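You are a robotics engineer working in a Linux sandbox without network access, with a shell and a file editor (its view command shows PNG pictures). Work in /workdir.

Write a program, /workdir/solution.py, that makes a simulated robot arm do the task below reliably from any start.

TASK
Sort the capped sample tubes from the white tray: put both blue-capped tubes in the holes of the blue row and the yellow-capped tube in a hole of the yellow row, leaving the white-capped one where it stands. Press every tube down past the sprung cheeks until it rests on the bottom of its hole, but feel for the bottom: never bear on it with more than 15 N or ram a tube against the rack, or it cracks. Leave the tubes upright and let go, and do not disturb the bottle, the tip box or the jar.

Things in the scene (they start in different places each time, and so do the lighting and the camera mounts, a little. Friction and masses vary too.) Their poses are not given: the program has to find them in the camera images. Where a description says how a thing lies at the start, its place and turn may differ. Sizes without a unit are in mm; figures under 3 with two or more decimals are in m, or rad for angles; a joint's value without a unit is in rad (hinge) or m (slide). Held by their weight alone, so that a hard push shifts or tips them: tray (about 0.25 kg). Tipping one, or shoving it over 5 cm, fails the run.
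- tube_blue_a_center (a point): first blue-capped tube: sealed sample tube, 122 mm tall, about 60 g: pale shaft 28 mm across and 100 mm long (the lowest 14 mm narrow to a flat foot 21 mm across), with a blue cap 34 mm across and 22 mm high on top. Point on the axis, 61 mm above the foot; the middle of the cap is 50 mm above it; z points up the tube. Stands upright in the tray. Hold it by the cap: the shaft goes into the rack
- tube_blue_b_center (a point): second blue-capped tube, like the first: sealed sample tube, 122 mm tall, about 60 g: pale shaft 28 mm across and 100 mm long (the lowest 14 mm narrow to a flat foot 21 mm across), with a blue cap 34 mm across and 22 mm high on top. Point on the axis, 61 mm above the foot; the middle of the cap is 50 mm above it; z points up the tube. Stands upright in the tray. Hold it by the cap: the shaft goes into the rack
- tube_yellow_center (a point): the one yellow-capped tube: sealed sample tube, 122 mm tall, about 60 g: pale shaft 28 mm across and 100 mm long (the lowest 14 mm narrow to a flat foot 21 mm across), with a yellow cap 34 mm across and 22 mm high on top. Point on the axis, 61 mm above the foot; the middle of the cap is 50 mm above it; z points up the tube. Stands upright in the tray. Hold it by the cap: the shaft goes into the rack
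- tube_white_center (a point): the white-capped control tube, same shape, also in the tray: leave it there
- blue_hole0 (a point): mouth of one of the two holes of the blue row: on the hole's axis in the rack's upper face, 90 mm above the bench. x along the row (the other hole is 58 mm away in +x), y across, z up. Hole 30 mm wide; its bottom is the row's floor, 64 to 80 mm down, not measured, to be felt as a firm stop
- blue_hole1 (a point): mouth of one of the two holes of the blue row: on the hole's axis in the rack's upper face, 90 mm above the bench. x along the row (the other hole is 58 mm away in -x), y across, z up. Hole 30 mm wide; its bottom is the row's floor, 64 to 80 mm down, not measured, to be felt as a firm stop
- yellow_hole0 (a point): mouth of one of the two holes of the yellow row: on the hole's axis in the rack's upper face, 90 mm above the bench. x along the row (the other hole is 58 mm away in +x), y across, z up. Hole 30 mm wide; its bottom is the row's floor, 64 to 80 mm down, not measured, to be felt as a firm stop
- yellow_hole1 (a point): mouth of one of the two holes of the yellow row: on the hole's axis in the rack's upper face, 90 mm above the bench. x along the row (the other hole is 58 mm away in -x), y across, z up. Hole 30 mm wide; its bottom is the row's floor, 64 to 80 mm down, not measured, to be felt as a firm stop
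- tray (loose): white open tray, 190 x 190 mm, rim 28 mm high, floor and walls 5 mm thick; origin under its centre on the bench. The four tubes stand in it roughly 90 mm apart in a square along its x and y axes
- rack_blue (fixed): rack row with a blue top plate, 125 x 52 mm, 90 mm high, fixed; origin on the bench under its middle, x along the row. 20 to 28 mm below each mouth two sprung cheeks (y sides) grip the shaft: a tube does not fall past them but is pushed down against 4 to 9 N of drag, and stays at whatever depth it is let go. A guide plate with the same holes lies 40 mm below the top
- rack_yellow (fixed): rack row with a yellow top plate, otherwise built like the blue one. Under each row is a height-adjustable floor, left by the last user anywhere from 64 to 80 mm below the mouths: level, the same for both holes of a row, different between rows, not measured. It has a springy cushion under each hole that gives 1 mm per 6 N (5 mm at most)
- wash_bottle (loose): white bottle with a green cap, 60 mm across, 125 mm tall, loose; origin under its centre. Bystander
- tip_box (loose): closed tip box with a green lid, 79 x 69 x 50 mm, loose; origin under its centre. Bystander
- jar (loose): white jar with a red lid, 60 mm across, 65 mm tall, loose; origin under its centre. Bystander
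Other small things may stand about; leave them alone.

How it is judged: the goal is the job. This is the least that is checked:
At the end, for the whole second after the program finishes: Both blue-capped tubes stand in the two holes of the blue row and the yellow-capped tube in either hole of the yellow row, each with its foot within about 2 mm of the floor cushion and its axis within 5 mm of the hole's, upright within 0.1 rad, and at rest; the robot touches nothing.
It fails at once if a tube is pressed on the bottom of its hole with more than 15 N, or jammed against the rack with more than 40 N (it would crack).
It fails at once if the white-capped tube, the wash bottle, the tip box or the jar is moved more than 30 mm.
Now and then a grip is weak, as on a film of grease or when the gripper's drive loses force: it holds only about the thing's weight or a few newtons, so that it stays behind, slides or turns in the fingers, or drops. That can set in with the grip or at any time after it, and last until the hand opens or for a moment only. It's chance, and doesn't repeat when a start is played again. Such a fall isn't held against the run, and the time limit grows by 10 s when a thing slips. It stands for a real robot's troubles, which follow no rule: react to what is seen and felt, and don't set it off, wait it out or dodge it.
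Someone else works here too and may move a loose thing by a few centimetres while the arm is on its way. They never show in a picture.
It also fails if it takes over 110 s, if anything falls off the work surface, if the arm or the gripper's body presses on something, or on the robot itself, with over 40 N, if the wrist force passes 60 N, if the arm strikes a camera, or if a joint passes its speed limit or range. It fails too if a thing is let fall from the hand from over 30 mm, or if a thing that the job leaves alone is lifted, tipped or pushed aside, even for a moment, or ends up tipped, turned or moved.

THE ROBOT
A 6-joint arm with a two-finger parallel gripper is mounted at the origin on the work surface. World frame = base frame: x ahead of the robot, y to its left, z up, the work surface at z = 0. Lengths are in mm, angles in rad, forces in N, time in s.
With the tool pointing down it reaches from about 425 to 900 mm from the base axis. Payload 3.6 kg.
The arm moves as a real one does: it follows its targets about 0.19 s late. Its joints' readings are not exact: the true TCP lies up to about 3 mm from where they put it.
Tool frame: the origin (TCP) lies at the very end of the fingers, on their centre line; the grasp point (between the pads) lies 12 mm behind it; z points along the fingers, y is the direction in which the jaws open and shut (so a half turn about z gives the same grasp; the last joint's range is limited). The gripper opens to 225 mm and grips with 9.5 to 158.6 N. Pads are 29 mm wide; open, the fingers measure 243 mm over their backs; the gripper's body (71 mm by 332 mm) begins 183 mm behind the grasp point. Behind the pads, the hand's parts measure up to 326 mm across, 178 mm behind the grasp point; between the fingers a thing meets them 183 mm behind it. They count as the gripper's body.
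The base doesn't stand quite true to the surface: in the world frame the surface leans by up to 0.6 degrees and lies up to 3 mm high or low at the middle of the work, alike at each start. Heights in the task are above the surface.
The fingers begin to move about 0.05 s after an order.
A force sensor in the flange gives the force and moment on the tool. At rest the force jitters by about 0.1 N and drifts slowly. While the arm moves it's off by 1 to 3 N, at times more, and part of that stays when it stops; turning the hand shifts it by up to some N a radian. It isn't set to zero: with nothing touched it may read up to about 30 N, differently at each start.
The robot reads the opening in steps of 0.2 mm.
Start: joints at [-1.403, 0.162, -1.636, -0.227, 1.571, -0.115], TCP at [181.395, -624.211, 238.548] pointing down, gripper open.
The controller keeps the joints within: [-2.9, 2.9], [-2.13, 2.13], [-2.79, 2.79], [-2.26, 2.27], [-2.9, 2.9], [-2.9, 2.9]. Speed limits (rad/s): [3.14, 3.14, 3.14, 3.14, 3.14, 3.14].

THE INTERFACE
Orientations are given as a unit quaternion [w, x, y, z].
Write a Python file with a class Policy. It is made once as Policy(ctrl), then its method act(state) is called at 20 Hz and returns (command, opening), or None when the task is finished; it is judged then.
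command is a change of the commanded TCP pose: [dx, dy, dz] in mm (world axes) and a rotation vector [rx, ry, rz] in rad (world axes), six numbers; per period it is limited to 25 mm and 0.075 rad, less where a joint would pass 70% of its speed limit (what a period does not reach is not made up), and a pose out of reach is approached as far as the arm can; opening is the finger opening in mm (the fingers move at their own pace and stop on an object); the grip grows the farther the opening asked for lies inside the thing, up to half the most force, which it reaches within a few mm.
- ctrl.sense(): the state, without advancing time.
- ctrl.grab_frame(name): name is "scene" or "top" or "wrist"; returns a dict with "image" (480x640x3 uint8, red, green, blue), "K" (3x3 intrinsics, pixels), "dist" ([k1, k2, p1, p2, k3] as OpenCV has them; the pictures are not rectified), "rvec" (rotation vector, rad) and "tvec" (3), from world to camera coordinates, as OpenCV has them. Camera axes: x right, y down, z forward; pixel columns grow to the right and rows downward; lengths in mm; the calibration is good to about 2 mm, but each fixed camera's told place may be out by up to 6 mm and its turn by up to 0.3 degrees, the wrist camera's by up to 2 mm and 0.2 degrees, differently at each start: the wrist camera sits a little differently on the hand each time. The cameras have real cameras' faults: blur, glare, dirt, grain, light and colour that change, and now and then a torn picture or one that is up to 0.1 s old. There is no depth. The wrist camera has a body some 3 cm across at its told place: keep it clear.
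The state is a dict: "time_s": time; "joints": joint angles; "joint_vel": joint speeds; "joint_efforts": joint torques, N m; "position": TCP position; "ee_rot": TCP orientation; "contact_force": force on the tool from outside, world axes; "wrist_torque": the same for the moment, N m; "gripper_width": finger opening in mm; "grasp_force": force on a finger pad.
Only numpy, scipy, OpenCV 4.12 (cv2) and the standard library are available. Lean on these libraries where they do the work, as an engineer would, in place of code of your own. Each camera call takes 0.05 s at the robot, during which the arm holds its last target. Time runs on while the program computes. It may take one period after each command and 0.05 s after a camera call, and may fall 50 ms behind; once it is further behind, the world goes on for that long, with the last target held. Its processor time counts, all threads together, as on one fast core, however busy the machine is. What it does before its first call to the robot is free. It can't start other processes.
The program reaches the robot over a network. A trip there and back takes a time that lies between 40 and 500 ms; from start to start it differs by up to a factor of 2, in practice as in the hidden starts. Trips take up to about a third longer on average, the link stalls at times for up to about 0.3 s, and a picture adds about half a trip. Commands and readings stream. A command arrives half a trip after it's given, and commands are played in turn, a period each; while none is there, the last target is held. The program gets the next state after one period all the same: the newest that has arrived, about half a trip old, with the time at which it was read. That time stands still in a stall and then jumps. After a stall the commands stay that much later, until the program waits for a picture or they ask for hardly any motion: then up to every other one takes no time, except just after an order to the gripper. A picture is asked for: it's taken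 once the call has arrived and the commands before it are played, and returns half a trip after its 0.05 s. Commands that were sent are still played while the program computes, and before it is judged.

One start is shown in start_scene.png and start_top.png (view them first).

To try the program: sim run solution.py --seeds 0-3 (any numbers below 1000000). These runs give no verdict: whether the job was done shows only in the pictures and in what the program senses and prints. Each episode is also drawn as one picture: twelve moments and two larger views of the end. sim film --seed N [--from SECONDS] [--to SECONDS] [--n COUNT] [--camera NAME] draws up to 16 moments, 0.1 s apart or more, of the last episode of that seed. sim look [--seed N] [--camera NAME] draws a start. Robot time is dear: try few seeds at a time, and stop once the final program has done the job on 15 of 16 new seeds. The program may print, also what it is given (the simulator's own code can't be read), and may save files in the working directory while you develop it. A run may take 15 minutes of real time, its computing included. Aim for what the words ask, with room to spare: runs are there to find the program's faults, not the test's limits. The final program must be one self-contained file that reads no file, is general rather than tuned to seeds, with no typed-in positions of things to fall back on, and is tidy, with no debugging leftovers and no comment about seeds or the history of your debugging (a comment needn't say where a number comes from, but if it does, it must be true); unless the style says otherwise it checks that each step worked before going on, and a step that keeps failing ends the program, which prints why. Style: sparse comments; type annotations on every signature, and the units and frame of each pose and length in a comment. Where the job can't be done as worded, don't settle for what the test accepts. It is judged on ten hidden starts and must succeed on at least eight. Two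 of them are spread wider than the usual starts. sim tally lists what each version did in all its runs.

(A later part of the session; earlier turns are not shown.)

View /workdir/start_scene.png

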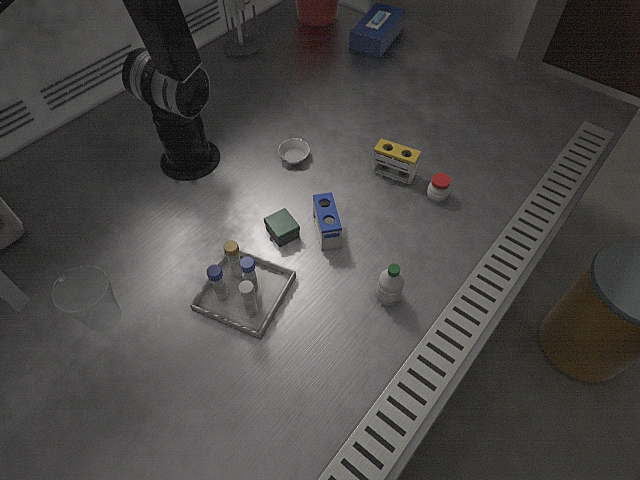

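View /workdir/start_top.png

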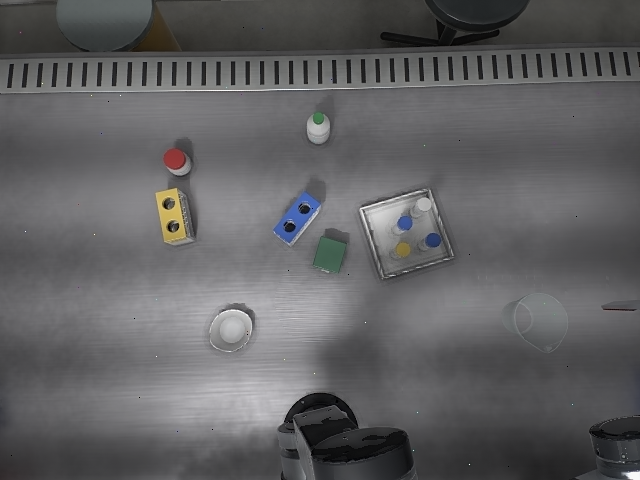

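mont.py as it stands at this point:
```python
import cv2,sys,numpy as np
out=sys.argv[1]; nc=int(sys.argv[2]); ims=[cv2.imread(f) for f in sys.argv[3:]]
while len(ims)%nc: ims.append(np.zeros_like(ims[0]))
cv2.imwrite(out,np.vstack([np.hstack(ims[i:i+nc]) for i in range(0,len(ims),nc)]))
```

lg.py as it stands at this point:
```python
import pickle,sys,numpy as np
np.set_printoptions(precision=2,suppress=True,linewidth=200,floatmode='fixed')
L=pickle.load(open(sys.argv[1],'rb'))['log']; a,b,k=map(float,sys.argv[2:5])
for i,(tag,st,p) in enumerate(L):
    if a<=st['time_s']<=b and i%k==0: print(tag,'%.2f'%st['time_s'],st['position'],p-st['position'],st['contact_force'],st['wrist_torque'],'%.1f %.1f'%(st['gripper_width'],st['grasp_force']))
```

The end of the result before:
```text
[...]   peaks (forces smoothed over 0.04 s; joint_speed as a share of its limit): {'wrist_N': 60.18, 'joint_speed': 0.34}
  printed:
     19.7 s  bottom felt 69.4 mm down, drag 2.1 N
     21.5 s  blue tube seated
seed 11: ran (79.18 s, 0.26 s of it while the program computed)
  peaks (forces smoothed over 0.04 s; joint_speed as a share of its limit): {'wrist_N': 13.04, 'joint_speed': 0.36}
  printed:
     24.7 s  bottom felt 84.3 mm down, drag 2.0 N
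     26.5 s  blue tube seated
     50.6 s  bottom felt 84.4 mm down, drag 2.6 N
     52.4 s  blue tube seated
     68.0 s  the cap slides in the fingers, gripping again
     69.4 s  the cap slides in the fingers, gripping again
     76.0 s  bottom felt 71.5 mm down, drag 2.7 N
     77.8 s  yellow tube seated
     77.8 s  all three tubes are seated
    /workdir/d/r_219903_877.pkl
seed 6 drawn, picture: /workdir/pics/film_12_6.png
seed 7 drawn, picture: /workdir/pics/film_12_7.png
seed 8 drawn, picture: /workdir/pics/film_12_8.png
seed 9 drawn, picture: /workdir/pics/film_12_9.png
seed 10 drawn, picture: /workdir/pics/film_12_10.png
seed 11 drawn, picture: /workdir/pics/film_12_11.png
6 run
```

```bash
cd /workdir; sim film --seed 10 --from 27.5 --to 31.7 --n 12 --camera wrist; python3 an.py d/r_219830_578.pkl g g1.png;python3 an.py d/r_219903_877.pkl g g2.png; python3 mont.py g.png 1 g1.png g2.png; python3 an.py d/r_219831_581.pkl n | sed -n 15,30p;  python3 lg.py d/r_219831_581.pkl 28.5 35 2; python3 lg.py d/r_219903_877.pkl 64 71 3
```

View /workdir/g.png

View /workdir/pics/film_12_10.png

```text
picture: /workdir/pics/part_0_10.png
6 wrist 11.9 fit_foot (array([521.47, 286.07, 105.97]), 0.88)
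7 wrist 22.8 hole_is_filled True
8 wrist 25.7 find_caps [array([ 461., -346.,  127.])]
8 wrist 25.7 find_caps [array([ 461., -346.,  127.])]
8 wrist 25.7 find_caps [array([ 404., -295.,  127.])]
8 wrist 25.7 find_white_cap [ 400.5 -366.   127. ]
9 wrist 27.2 find_caps [array([ 461., -343.,  127.])]
9 wrist 27.2 fit_cap (array([ 461.76, -344.48,  127.  ]), 0.9666666666666667)
10 wrist 28.8 fit_cap (array([ 461.67, -344.26,  127.  ]), 0.8333333333333334)
11 wrist 32.9 fit_cap (array([520.68, 280.8 , 288.34]), 0.9)
12 wrist 34.2 fit_foot (array([576.66, 303.73, 105.24]), 0.88)
13 wrist 45.3 hole_is_filled True
14 wrist 48.4 find_caps [array([ 404., -295.,  127.])]
14 wrist 48.4 find_caps []
14 wrist 48.4 find_caps [array([ 404., -295.,  127.])]
14 wrist 48.4 find_white_cap [ 400.5 -366.   127. ]
/insert/line_up/move 28.83 [ 462.78 -342.11  101.03] [-0.00 -0.00  2.29] [-7.04 -1.64 -4.53] [-0.39  0.15  0.12] 32.5 79.3
/insert/line_up/move 28.92 [ 462.78 -342.11  101.03] [-0.01 -0.00 14.98] [-6.89 -1.85 -3.78] [-0.41  0.16  0.13] 32.5 79.3
/insert/line_up/move 29.03 [ 462.78 -342.11  101.03] [-0.01 -0.00 40.52] [-6.78 -2.11 -3.50] [-0.41  0.18  0.13] 32.5 79.3
/insert/line_up/move 29.11 [ 462.79 -342.11  101.03] [-0.01 -0.00 75.19] [-6.71 -1.90 -3.52] [-0.44  0.17  0.12] 32.5 79.3
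/insert/line_up/move 29.23 [ 459.27 -338.69  103.40] [  3.51  -3.42 109.49] [ -7.92  -1.19 -14.16] [-0.08  0.08  0.13] 32.5 79.3
/insert/line_up/move 29.33 [ 459.03 -338.45  120.13] [  3.75  -3.66 123.61] [ -8.77  -2.47 -13.64] [-0.16 -0.14  0.12] 32.5 79.3
/insert/line_up/move 29.43 [ 460.11 -339.49  147.83] [  2.66  -2.62 115.17] [ -6.52  -2.07 -11.34] [-0.20 -0.15  0.13] 32.5 79.3
/insert/line_up/move 29.53 [ 461.24 -340.58  180.99] [ 1.54 -1.53 88.69] [-7.10 -1.90 -9.23] [-0.20 -0.16  0.11] 33.7 4.7
/insert/line_up/move 29.63 [ 461.99 -341.31  213.19] [ 0.79 -0.76 56.81] [-6.61 -1.87 -5.46] [-0.20 -0.12  0.13] 32.7 79.3
/insert/line_up/move 29.73 [ 462.20 -341.50  238.13] [ 0.68  0.49 31.87] [-8.14 -0.77 -3.70] [-0.17 -0.14  0.13] 32.5 79.3
/insert/line_up/move 29.81 [ 462.06 -341.38  249.88] [ 1.15  4.05 20.12] [-6.82 -1.65 -5.11] [-0.17 -0.14  0.11] 32.5 79.3
/insert/line_up/move 29.93 [ 461.59 -340.92  258.92] [ 2.32 11.14 11.08] [-6.87 -1.09 -7.89] [-0.16 -0.13  0.13] 32.5 79.3
/insert/line_up/move 30.03 [ 461.89 -340.52  263.77] [ 3.15 22.99  6.23] [-5.85 -1.04 -8.57] [-0.23 -0.12  0.12] 32.5 79.3
/insert/line_up/move 30.13 [ 462.42 -338.60  266.44] [ 4.22 38.48  3.56] [-7.18 -1.97 -9.90] [-0.24 -0.09  0.12] 32.5 79.3
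/insert/line_up/move 30.23 [ 464.31 -334.88  270.13] [ 4.44 57.49 -0.13] [-5.88 -2.00 -9.12] [-0.26 -0.04  0.13] 32.5 79.3
/insert/line_up/move 30.33 [ 466.74 -327.33  273.51] [ 4.58 77.84 -3.51] [-4.32 -3.28 -8.19] [-0.39 -0.14  0.12] 32.5 79.3
/insert/line_up/move 30.43 [ 467.20 -314.22  272.58] [ 7.14 97.45 -2.58] [-6.13 -4.71 -8.25] [-0.32 -0.06  0.13] 32.5 79.3
/insert/line_up/move 30.53 [ 468.45 -293.40  271.39] [  9.29 113.56  -1.39] [-7.35 -3.79 -9.10] [-0.32 -0.07  0.12] 32.5 79.3
/insert/line_up/move 30.62 [ 470.30 -273.74  271.21] [ 11.17 134.27  -1.21] [-4.69 -2.83 -7.69] [-0.33 -0.09  0.12] 32.5 79.3
/insert/line_up/move 30.73 [ 473.44 -243.19  271.32] [ 11.98 146.66  -1.32] [-5.61 -1.44 -8.95] [-0.31 -0.10  0.13] 32.5 79.3
/insert/line_up/move 30.83 [ 477.11 -207.23  271.39] [ 12.42 155.21  -1.39] [-5.44 -2.51 -7.77] [-0.29 -0.11  0.12] 32.5 79.3
/insert/line_up/move 30.93 [ 480.87 -169.88  271.41] [ 12.82 162.91  -1.41] [-4.22 -2.02 -7.80] [-0.24 -0.13  0.11] 32.5 79.3
/insert/line_up/move 31.02 [ 484.53 -132.82  271.40] [ 13.26 170.37  -1.40] [-6.20 -0.19 -8.60] [-0.22 -0.13  0.10] 32.5 79.3
/insert/line_up/move 31.14 [489.36 -82.91 271.35] [ 12.40 163.39  -1.35] [-7.23 -1.06 -7.47] [-0.17 -0.14  0.11] 32.5 79.3
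/insert/line_up/move 31.23 [492.82 -46.16 271.32] [ 12.66 167.03  -1.32] [-7.20  0.87 -8.07] [-0.12 -0.16  0.10] 32.5 79.3
/insert/line_up/move 31.33 [495.00   2.22 270.98] [ 13.88 155.57  -0.98] [-8.73 -0.11 -4.20] [-0.09 -0.20  0.11] 32.5 79.3
/insert/line_up/move 31.43 [495.15  45.90 268.25] [ 16.75 144.60   1.75] [-9.99 -0.67 -8.47] [-0.03 -0.15  0.10] 32.5 79.3
/insert/line_up/move 31.52 [496.87  83.92 267.42] [ 17.60 134.49   2.58] [-8.03  0.54 -9.03] [-0.00 -0.18  0.09] 32.5 79.3
/insert/line_up/move 31.63 [500.54 125.99 267.70] [ 16.04 115.15   2.30] [ -6.27   3.80 -11.40] [ 0.05 -0.22  0.09] 32.5 79.3
/insert/line_up/move 31.73 [503.28 158.51 267.84] [ 14.90 100.04   2.16] [-8.49  1.34 -8.92] [ 0.07 -0.23  0.07] 32.5 79.3
/insert/line_up/move 31.83 [506.09 192.51 267.93] [13.22 78.29  2.07] [-9.66  0.84 -8.58] [ 0.11 -0.24  0.09] 32.5 79.3
/insert/line_up/move 31.93 [508.26 219.03 267.99] [11.75 59.31  2.01] [-8.27  0.72 -7.99] [ 0.13 -0.25  0.08] 32.5 79.3
/insert/line_up/move 32.03 [510.00 240.54 268.03] [10.35 41.50  1.97] [-7.79  1.63 -9.50] [ 0.13 -0.25  0.06] 32.5 79.3
/insert/line_up/move 32.13 [512.37 257.25 268.47] [ 8.07 25.84  1.53] [-7.80  2.42 -9.51] [ 0.11 -0.21  0.07] 32.5 79.3
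/insert/line_up/look 32.23 [515.30 268.57 269.21] [ 5.15 14.56  0.79] [-8.62  1.57 -8.76] [ 0.11 -0.25  0.07] 32.5 79.3
/insert/line_up/look 32.33 [517.50 276.90 269.40] [2.95 6.23 0.60] [-9.08  1.43 -9.60] [ 0.08 -0.24  0.08] 32.5 79.3
/insert/line_up/look 32.42 [518.59 280.56 269.41] [1.86 2.57 0.59] [-8.49  0.50 -8.85] [ 0.03 -0.22  0.07] 32.5 79.3
/insert/line_up/look 32.53 [519.32 282.40 269.46] [1.13 0.73 0.54] [-9.08  0.73 -8.74] [-0.03 -0.20  0.07] 32.5 79.3
/insert/line_up/hold_above/move 32.62 [519.70 282.88 269.51] [1.02 0.36 0.17] [-8.95  0.22 -8.59] [-0.05 -0.20  0.07] 32.5 79.3
/insert/line_up/hold_above/move 33.01 [520.15 283.17 269.65] [ 5.87  2.26 -6.04] [-8.59 -0.07 -8.43] [-0.06 -0.20  0.05] 32.5 79.3
/insert/line_up/hold_above/move 33.11 [520.17 283.20 269.66] [ 18.95   7.62 -21.06] [-8.78 -0.30 -8.84] [-0.07 -0.18  0.07] 32.5 79.3
/insert/line_up/hold_above/move 33.20 [520.41 283.32 269.52] [ 35.22  14.30 -39.86] [-8.58 -1.01 -8.32] [-0.10 -0.12  0.07] 32.5 79.3
/insert/line_up/hold_above/move 33.31 [523.72 284.73 267.05] [ 45.00  18.29 -52.40] [-10.46  -0.65  -5.93] [-0.19  0.05  0.07] 32.5 79.3
/insert/line_up/hold_above/move 33.40 [531.76 288.04 259.89] [ 42.26  17.16 -51.32] [-10.86  -0.12  -6.35] [-0.15  0.01  0.07] 32.5 79.3
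/insert/line_up/look 33.51 [545.77 293.76 244.54] [ 28.53  11.55 -36.28] [-8.55 -0.66 -7.63] [-0.07 -0.17  0.06] 32.5 79.3
/insert/line_up/look 33.61 [558.20 298.84 227.68] [ 16.09   6.47 -19.42] [ -7.76   2.44 -10.26] [ 0.01 -0.37  0.06] 32.5 79.3
/insert/line_up/look 33.71 [566.33 302.16 214.77] [ 7.96  3.15 -6.51] [ -7.02   0.43 -12.57] [-0.04 -0.26  0.06] 32.5 79.3
/insert/line_up/look 33.80 [570.72 303.99 210.07] [ 3.57  1.33 -1.81] [-7.81  0.06 -9.03] [-0.02 -0.31  0.06] 32.5 79.3
/insert/line_up/hold_above/move 33.90 [573.04 304.98 208.88] [ 1.19  0.31 -0.62] [-7.73 -0.46 -8.53] [-0.05 -0.25  0.06] 32.5 79.3
/insert/line_up/hold_above/move 34.27 [574.09 305.47 208.20] [-0.11 -0.25  0.06] [-8.83 -0.37 -9.03] [-0.08 -0.20  0.06] 32.5 79.3
/insert/resting_force 34.37 [574.09 305.47 208.09] [-0.11 -0.25  0.17] [-8.83 -0.30 -8.49] [-0.07 -0.19  0.06] 32.5 79.3
/insert/resting_force 34.47 [575.73 306.11 209.09] [-1.75 -0.90 -0.83] [-8.54 -0.20 -9.24] [-0.05 -0.21  0.06] 32.5 79.3
/insert/press_home/run 34.55 [576.36 306.36 209.77] [-2.38 -1.14 -1.71] [-7.96  0.20 -8.87] [-0.04 -0.27  0.06] 32.5 79.3
/insert/press_home/run 34.66 [575.10 305.86 208.81] [-1.12 -0.65 -1.75] [-8.07  0.41 -8.90] [-0.04 -0.24  0.06] 32.5 79.3
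/insert/press_home/run 34.76 [574.55 305.65 208.44] [-0.56 -0.43 -3.18] [-8.49 -0.13 -8.93] [-0.05 -0.25  0.06] 32.5 79.3
/insert/press_home/run 34.86 [574.23 305.52 208.21] [-0.25 -0.31 -5.15] [-8.22  0.10 -9.16] [-0.05 -0.25  0.05] 32.5 79.3
/insert/press_home/run 34.97 [574.15 305.49 207.83] [-0.17 -0.28 -6.97] [-7.88  0.29 -8.96] [-0.05 -0.25  0.06] 32.5 79.3
/insert/press_home/run 64.12 [404.53 191.69 199.95] [ 0.59 -0.69 -3.11] [-6.84  5.91 -6.84] [-0.08  0.07  0.07] 33.2 16.6
/insert/press_home/run 64.28 [404.55 191.27 199.60] [ 0.57 -0.27 -6.06] [-6.61  5.99 -6.54] [-0.07  0.01  0.07] 33.2 16.6
/insert/press_home/run 64.42 [404.38 191.02 198.48] [ 0.74 -0.02 -8.07] [-6.54  6.26 -6.33] [-0.08  0.03  0.08] 33.2 16.6
/insert/press_home/run 64.57 [404.63 191.00 195.64] [ 0.49 -0.00 -7.64] [-6.29  6.59 -7.43] [-0.06  0.03  0.07] 33.2 16.6
/insert/press_home/run 64.72 [404.71 191.00 192.21] [ 0.41 -0.00 -4.70] [-7.16  6.51 -6.44] [-0.06  0.04  0.08] 33.2 16.6
/insert/press_home/run 64.87 [404.73 191.01 189.26] [ 0.39 -0.01 -1.90] [-7.59  5.71 -6.23] [-0.06  0.04  0.07] 33.2 16.6
/insert/press_home/run 65.01 [404.77 191.01 187.78] [ 0.35 -0.02 -1.61] [-7.02  6.06 -6.77] [-0.06  0.02  0.07] 33.2 16.6
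/insert/press_home/run 65.18 [404.86 191.04 187.26] [ 0.26 -0.04 -1.83] [-6.82  5.97 -6.22] [-0.07  0.03  0.08] 33.2 16.6
/insert/press_home/run 65.30 [404.89 191.05 186.75] [ 0.23 -0.05 -1.83] [-6.60  6.04 -6.37] [-0.06  0.03  0.06] 33.2 16.6
/insert/press_home/run 65.48 [404.85 191.04 185.59] [ 0.27 -0.04 -1.67] [-6.97  5.54 -5.90] [-0.06  0.02  0.07] 33.2 16.6
/insert/press_home/run 65.62 [404.86 191.04 185.04] [ 0.26 -0.05 -1.81] [-6.97  5.62 -6.06] [-0.06  0.03  0.06] 33.2 16.6
/insert/press_home/run 65.78 [404.81 191.29 184.24] [ 0.31 -0.29 -1.73] [-6.72  5.72 -6.60] [-0.04  0.04  0.06] 33.2 16.6
/insert/press_home/run 65.92 [404.80 191.29 183.45] [ 0.32 -0.29 -1.75] [-6.74  5.95 -6.13] [-0.07  0.02  0.06] 33.2 16.6
/insert/press_home/run 66.08 [404.80 191.29 182.66] [ 0.32 -0.29 -1.74] [-7.25  5.99 -6.34] [-0.06  0.03  0.06] 33.2 16.6
/insert/press_home/run 66.23 [404.80 191.29 181.88] [ 0.32 -0.29 -2.26] [-7.19  6.03 -6.14] [-0.07  0.03  0.06] 33.2 16.6
/insert/press_home/run 66.38 [404.80 191.29 181.14] [ 0.32 -0.29 -4.49] [-6.94  5.70 -6.11] [-0.07  0.02  0.07] 33.2 16.6
/insert/press_home/run 66.53 [404.83 191.30 180.12] [ 0.29 -0.30 -6.77] [-7.27  5.86 -6.47] [-0.07  0.03  0.08] 33.2 16.6
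/insert/press_home/run 66.68 [404.84 191.30 177.97] [ 0.29 -0.30 -7.91] [-6.29  6.13 -6.75] [-0.06  0.03  0.09] 33.2 16.6
/insert/press_home/run 66.83 [404.80 191.29 175.09] [ 0.32 -0.29 -8.00] [-6.68  6.24 -6.38] [-0.07  0.03  0.07] 33.2 16.6
/insert/press_home/run 66.98 [404.79 191.29 171.67] [ 0.33 -0.29 -7.41] [-6.83  6.04 -6.05] [-0.07  0.04  0.07] 33.2 16.6
/insert/press_home/run 67.12 [404.79 191.28 168.89] [ 0.33 -0.29 -7.92] [-6.87  6.47 -6.23] [-0.08  0.01  0.08] 33.2 16.6
/insert/press_home/run 67.28 [404.82 191.29 165.71] [ 0.30 -0.30 -7.97] [-7.04  6.28 -5.95] [-0.08  0.03  0.07] 33.2 16.6
/insert/press_home/run 67.42 [404.82 191.29 162.75] [ 0.31 -0.30 -7.97] [-6.47  6.83 -6.61] [-0.08  0.02  0.06] 33.2 16.6
/insert/press_home/run 67.58 [404.80 191.29 159.33] [ 0.32 -0.29 -7.78] [-7.14  5.98 -6.15] [-0.07  0.01  0.06] 33.2 16.6
/insert/press_home/run 67.72 [404.81 191.28 156.44] [ 0.32 -0.29 -7.97] [-6.93  5.56 -6.11] [-0.20  0.08  0.07] 33.2 16.6
/insert/press_home/run 67.88 [404.88 191.31 153.39] [ 0.24 -0.32 -8.00] [-6.81  5.52 -4.33] [-0.17  0.09  0.08] 33.2 16.6
/insert/press_home/release 68.02 [405.03 191.33 150.57] [ 0.10 -0.34  1.75] [-6.49  4.82 -3.23] [-0.46  0.14  0.06] 32.5 79.5
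/insert/press_home/release 68.18 [404.99 191.33 147.61] [ 0.13 -0.34  4.72] [-7.38  5.58 -9.73] [-0.22  0.06  0.06] 32.2 79.4
/insert/press_home/grip 68.33 [402.88 190.78 146.30] [2.24 0.21 6.03] [-6.29  6.90 -6.71] [-0.06  0.03  0.08] 45.5 0.0
/insert/press_home/grip 68.47 [402.23 190.60 146.92] [2.89 0.39 5.40] [-6.86  5.99 -6.19] [-0.07  0.01  0.06] 49.8 0.0
/insert/press_home/grip/look 68.63 [403.83 191.03 149.94] [ 1.29 -0.04  2.38] [-6.61  6.14 -6.32] [-0.05  0.01  0.06] 50.0 0.0
/insert/press_home/grip/look 68.76 [404.36 191.17 151.09] [ 0.76 -0.18  1.24] [-7.09  6.38 -6.66] [-0.06  0.02  0.08] 50.0 0.0
/insert/press_home/grip/look 68.93 [404.73 191.01 151.76] [ 0.39 -0.02  0.56] [-7.26  6.71 -6.10] [-0.04  0.05  0.06] 36.5 0.0
/insert/press_home/release 69.37 [404.87 191.04 152.06] [-0.02 -0.00 -0.02] [-6.72  5.93 -6.39] [-0.11  0.05  0.07] 33.9 1.2
/insert/press_home/release 69.50 [404.87 191.04 152.07] [-0.03 -0.01 -0.03] [-6.87  5.97 -6.01] [-0.10  0.06  0.06] 33.9 1.2
/insert/press_home/grip 69.66 [404.90 191.05 152.09] [-0.05 -0.01 -0.06] [-6.49  5.85 -6.33] [-0.09  0.01  0.07] 44.3 0.0
/insert/press_home/grip 69.80 [404.89 191.05 152.09] [-0.05 -0.01 -0.05] [-6.76  5.91 -6.53] [-0.06  0.04  0.07] 49.8 0.0
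/insert/press_home/grip/look 69.96 [404.90 191.05 152.09] [-0.05 -0.01 -0.05] [-6.61  5.50 -6.25] [-0.07  0.04  0.06] 50.0 0.0
/insert/press_home/grip/look 70.12 [404.90 191.05 152.09] [-0.05 -0.01 -0.05] [-6.67  6.18 -6.13] [-0.04  0.05  0.06] 45.5 0.0
/insert/press_home/grip/look 70.24 [404.90 191.04 152.10] [-0.06 -0.01 -0.06] [-6.95  5.27 -5.10] [-0.21  0.08  0.04] 32.5 79.4
/insert/press_home/run 70.67 [404.90 191.04 152.09] [ 0.00  0.00 -1.20] [-7.05  5.61 -5.61] [-0.18  0.07  0.06] 32.5 79.3
/insert/press_home/run 70.83 [404.90 191.05 152.09] [ 0.00 -0.00 -4.10] [-6.75  5.82 -5.80] [-0.16  0.07  0.05] 32.5 79.3
/insert/press_home/run 71.00 [404.90 191.05 152.09] [ 0.00  0.00 -7.40] [-6.85  5.78 -5.56] [-0.19  0.07  0.06] 32.5 79.3
```

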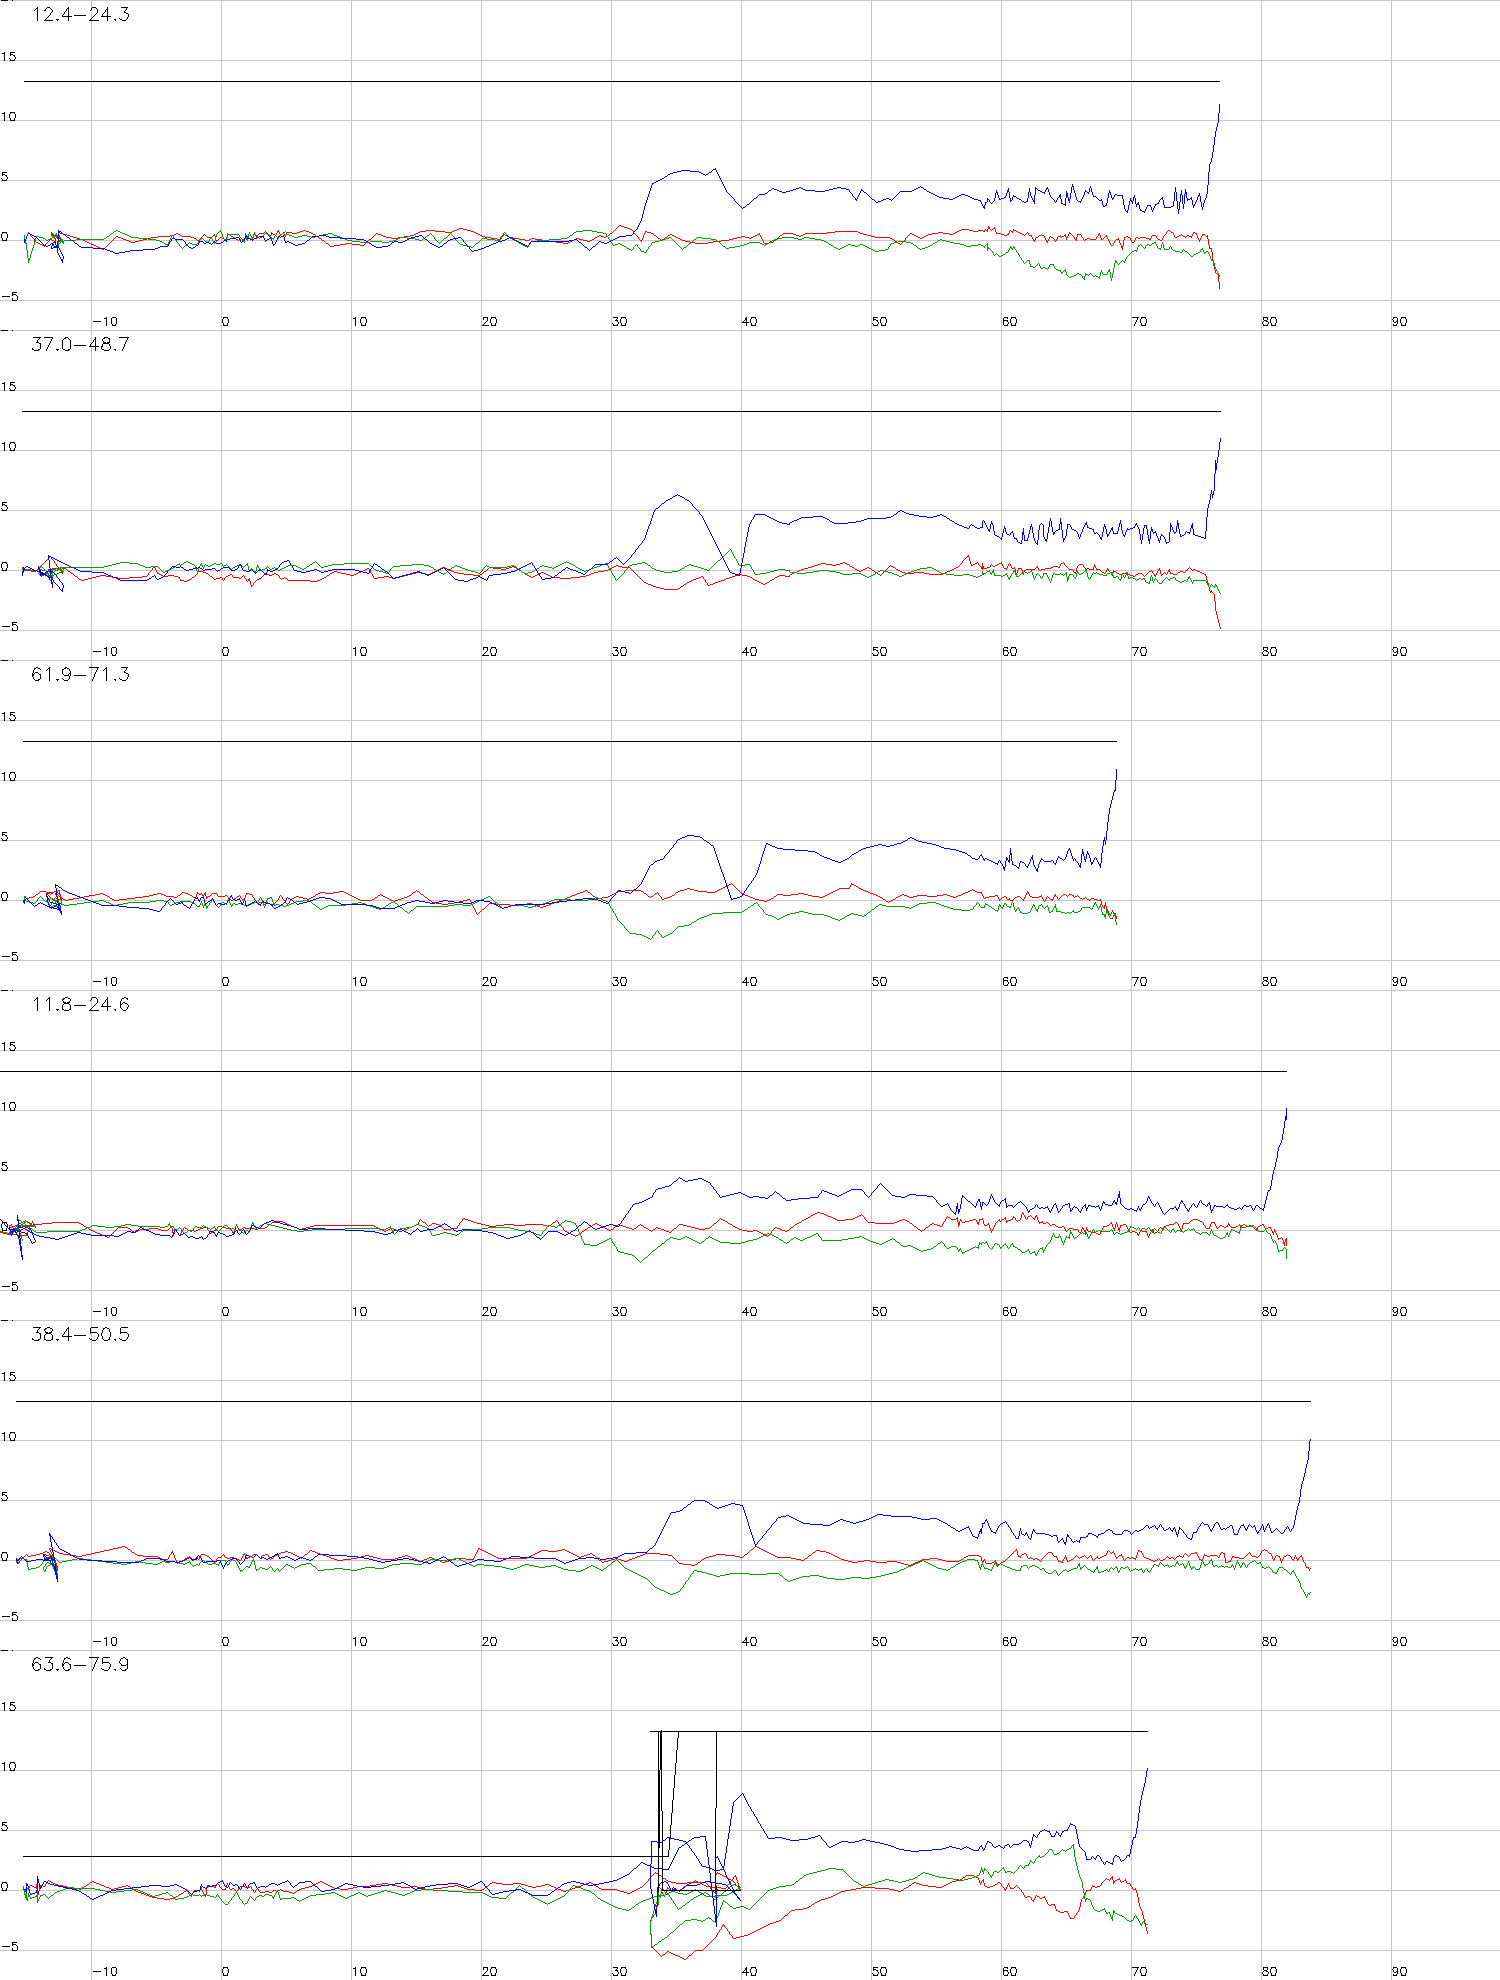

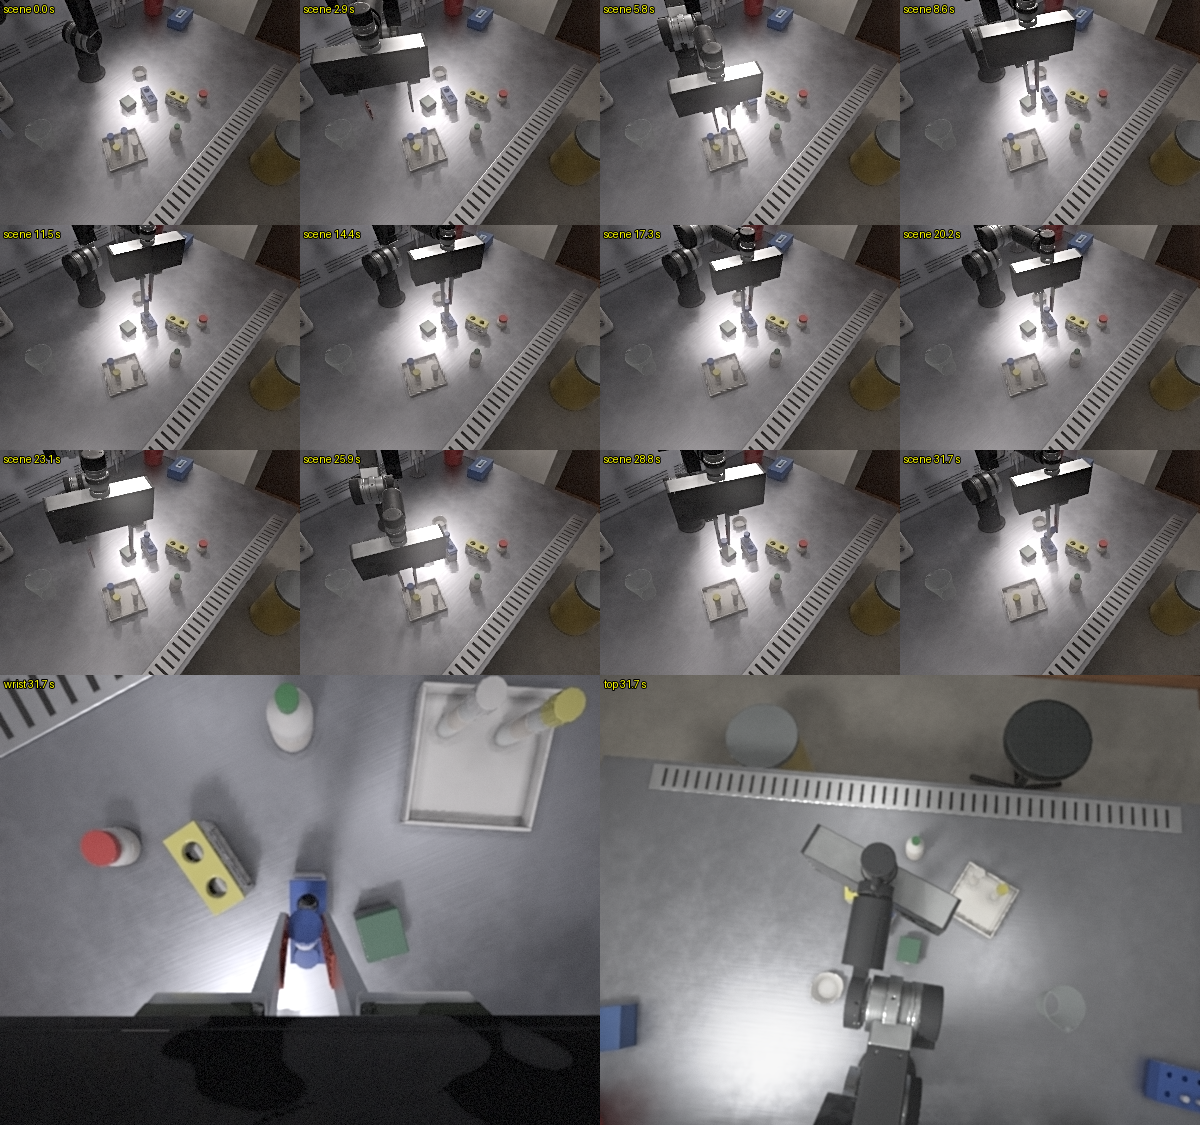

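View /workdir/pics/part_0_10.png

```bash
cd /workdir; python3 lg.py d/r_219830_578.pkl 35 36.6 1; cat > weak.py <<'E'
import pickle,sys,numpy as np
for fn in sys.argv[1:]:
    D=pickle.load(open(fn,'rb')); L=D['log']; on=None
    for tag,st,p in L:
        w=30.5<st['gripper_width']<34.3 and 0.5<st['grasp_force']<70 and 'release' not in tag
        if w and on is None: on=(st['time_s'],tag,st['position'][2]); fs=[]
        if w: fs.append(st['grasp_force'])
        if not w and on: print(fn,'weak %.2f-%.2f'%(on[0],st['time_s']),on[1],'z %.0f'%on[2],'min %.1f'%min(fs),'then w %.1f f %.0f'%(st['gripper_width'],st['grasp_force'])); on=None
E
python3 weak.py d/r_*.pkl
```

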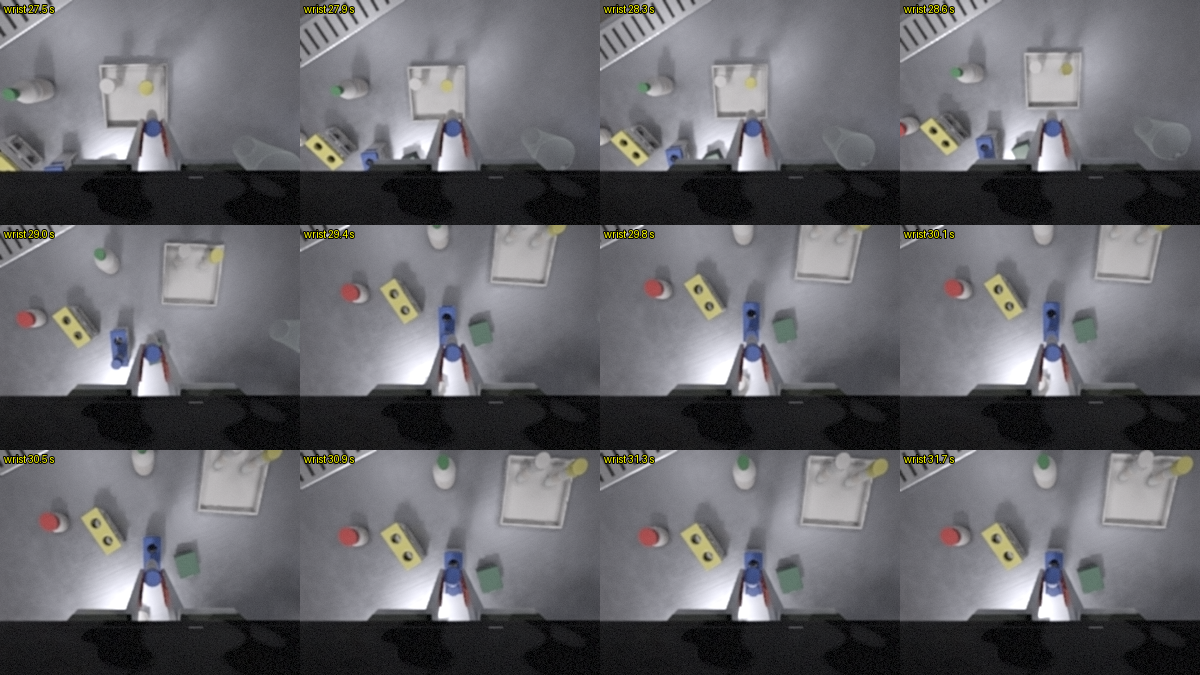

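```text
/insert/line_up/hold_above/move 35.01 [447.12 122.47 269.26] [2.12 1.08 0.38] [-12.76  11.88   1.61] [ 0.32  0.40 -0.55] 32.5 79.3
/insert/line_up/hold_above/move 35.41 [448.57 123.46 269.57] [ 2.31  0.75 -2.02] [-12.74  11.79   0.93] [ 0.30  0.40 -0.57] 32.5 79.3
/insert/line_up/hold_above/move 35.46 [448.62 123.49 269.60] [ 5.94  2.22 -6.74] [-12.75  11.94   0.99] [ 0.30  0.41 -0.56] 32.5 79.3
/insert/line_up/hold_above/move 35.51 [448.65 123.50 269.61] [ 11.66   4.53 -14.10] [-12.56  12.04   1.22] [ 0.29  0.40 -0.58] 32.5 79.3
/insert/line_up/hold_above/move 35.56 [448.68 123.52 269.64] [ 19.02   7.51 -23.56] [-12.59  12.26   0.86] [ 0.29  0.42 -0.58] 32.5 79.3
/insert/line_up/hold_above/move 35.61 [448.70 123.54 269.65] [ 27.29  10.85 -34.16] [-12.69  12.03   1.05] [ 0.29  0.41 -0.58] 32.5 79.3
/insert/line_up/hold_above/move 35.66 [448.78 123.57 269.65] [ 35.49  14.18 -44.74] [-13.49  11.95   1.16] [ 0.27  0.47 -0.57] 32.5 79.3
/insert/line_up/hold_above/move 35.71 [449.31 123.73 269.59] [ 42.35  17.02 -54.12] [-13.47  11.68   0.79] [ 0.24  0.57 -0.57] 32.5 79.3
/insert/line_up/hold_above/move 35.77 [451.52 124.36 269.30] [ 45.89  18.71 -61.17] [-14.62  11.39   1.16] [ 0.19  0.70 -0.57] 32.5 79.3
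/insert/line_up/hold_above/move 35.81 [454.81 125.28 268.80] [ 46.28  19.28 -65.37] [-14.21  11.17   3.85] [ 0.19  0.59 -0.57] 32.5 79.3
/insert/line_up/hold_above/move 35.86 [459.89 126.89 266.05] [ 42.85  18.34 -64.72] [-14.12  11.36   5.03] [ 0.20  0.60 -0.56] 32.5 79.3
/insert/line_up/hold_above/move 35.91 [465.42 128.97 260.24] [ 37.59  16.37 -59.26] [-13.28  11.49   3.74] [ 0.20  0.61 -0.56] 32.5 79.3
/insert/line_up/look 35.96 [471.73 131.47 252.38] [ 31.28  13.88 -51.40] [-13.06  12.04   1.71] [ 0.25  0.55 -0.58] 32.5 79.3
/insert/line_up/look 35.99 [476.30 133.29 246.51] [ 26.71  12.05 -45.52] [-13.88  11.67   1.07] [ 0.26  0.51 -0.57] 32.5 79.3
/insert/line_up/look 36.03 [482.12 135.63 238.88] [ 20.89   9.71 -37.90] [-12.72  12.03   0.53] [ 0.31  0.40 -0.57] 32.5 79.3
/insert/line_up/look 36.12 [492.60 139.95 224.60] [ 10.41   5.39 -23.62] [-12.02  12.93   0.49] [ 0.35  0.25 -0.56] 32.5 79.3
/insert/line_up/look 36.16 [496.68 141.67 218.82] [  6.33   3.67 -17.84] [-10.68  11.99  -0.55] [ 0.38  0.20 -0.54] 32.5 79.3
/insert/line_up/look 36.20 [499.81 143.01 214.32] [  3.20   2.33 -13.34] [-10.44  12.82  -0.18] [ 0.36  0.24 -0.56] 32.5 79.3
/insert/line_up/look 36.26 [502.65 144.28 209.95] [ 0.36  1.06 -8.96] [-11.40  12.23   0.25] [ 0.34  0.25 -0.57] 32.5 79.3
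/insert/line_up/look 36.31 [503.72 144.90 207.30] [-0.71  0.45 -6.31] [-12.33  12.07   0.25] [ 0.34  0.33 -0.58] 32.5 79.3
/insert/line_up/hold_above/move 36.34 [504.01 145.14 205.98] [-1.06  0.18 -4.99] [-11.65  12.00  -0.24] [ 0.33  0.35 -0.57] 32.5 79.3
d/r_219830_578.pkl weak 31.53-31.97 /insert/line_up/move z 101 min 27.6 then w 32.5 f 79
d/r_219831_26.pkl weak 35.18-35.25 /pick/grip_cap/grip/look z 102 min 28.7 then w 32.5 f 79
d/r_219831_314.pkl weak 6.83-6.88 /pick/grip_cap/grip/look z 102 min 30.2 then w 32.5 f 79
d/r_219831_581.pkl weak 29.48-29.63 /insert/line_up/move z 164 min 4.1 then w 32.7 f 79
d/r_219903_877.pkl weak 59.93-67.98 /insert/line_up/move z 265 min 16.6 then w 33.2 f 17
```

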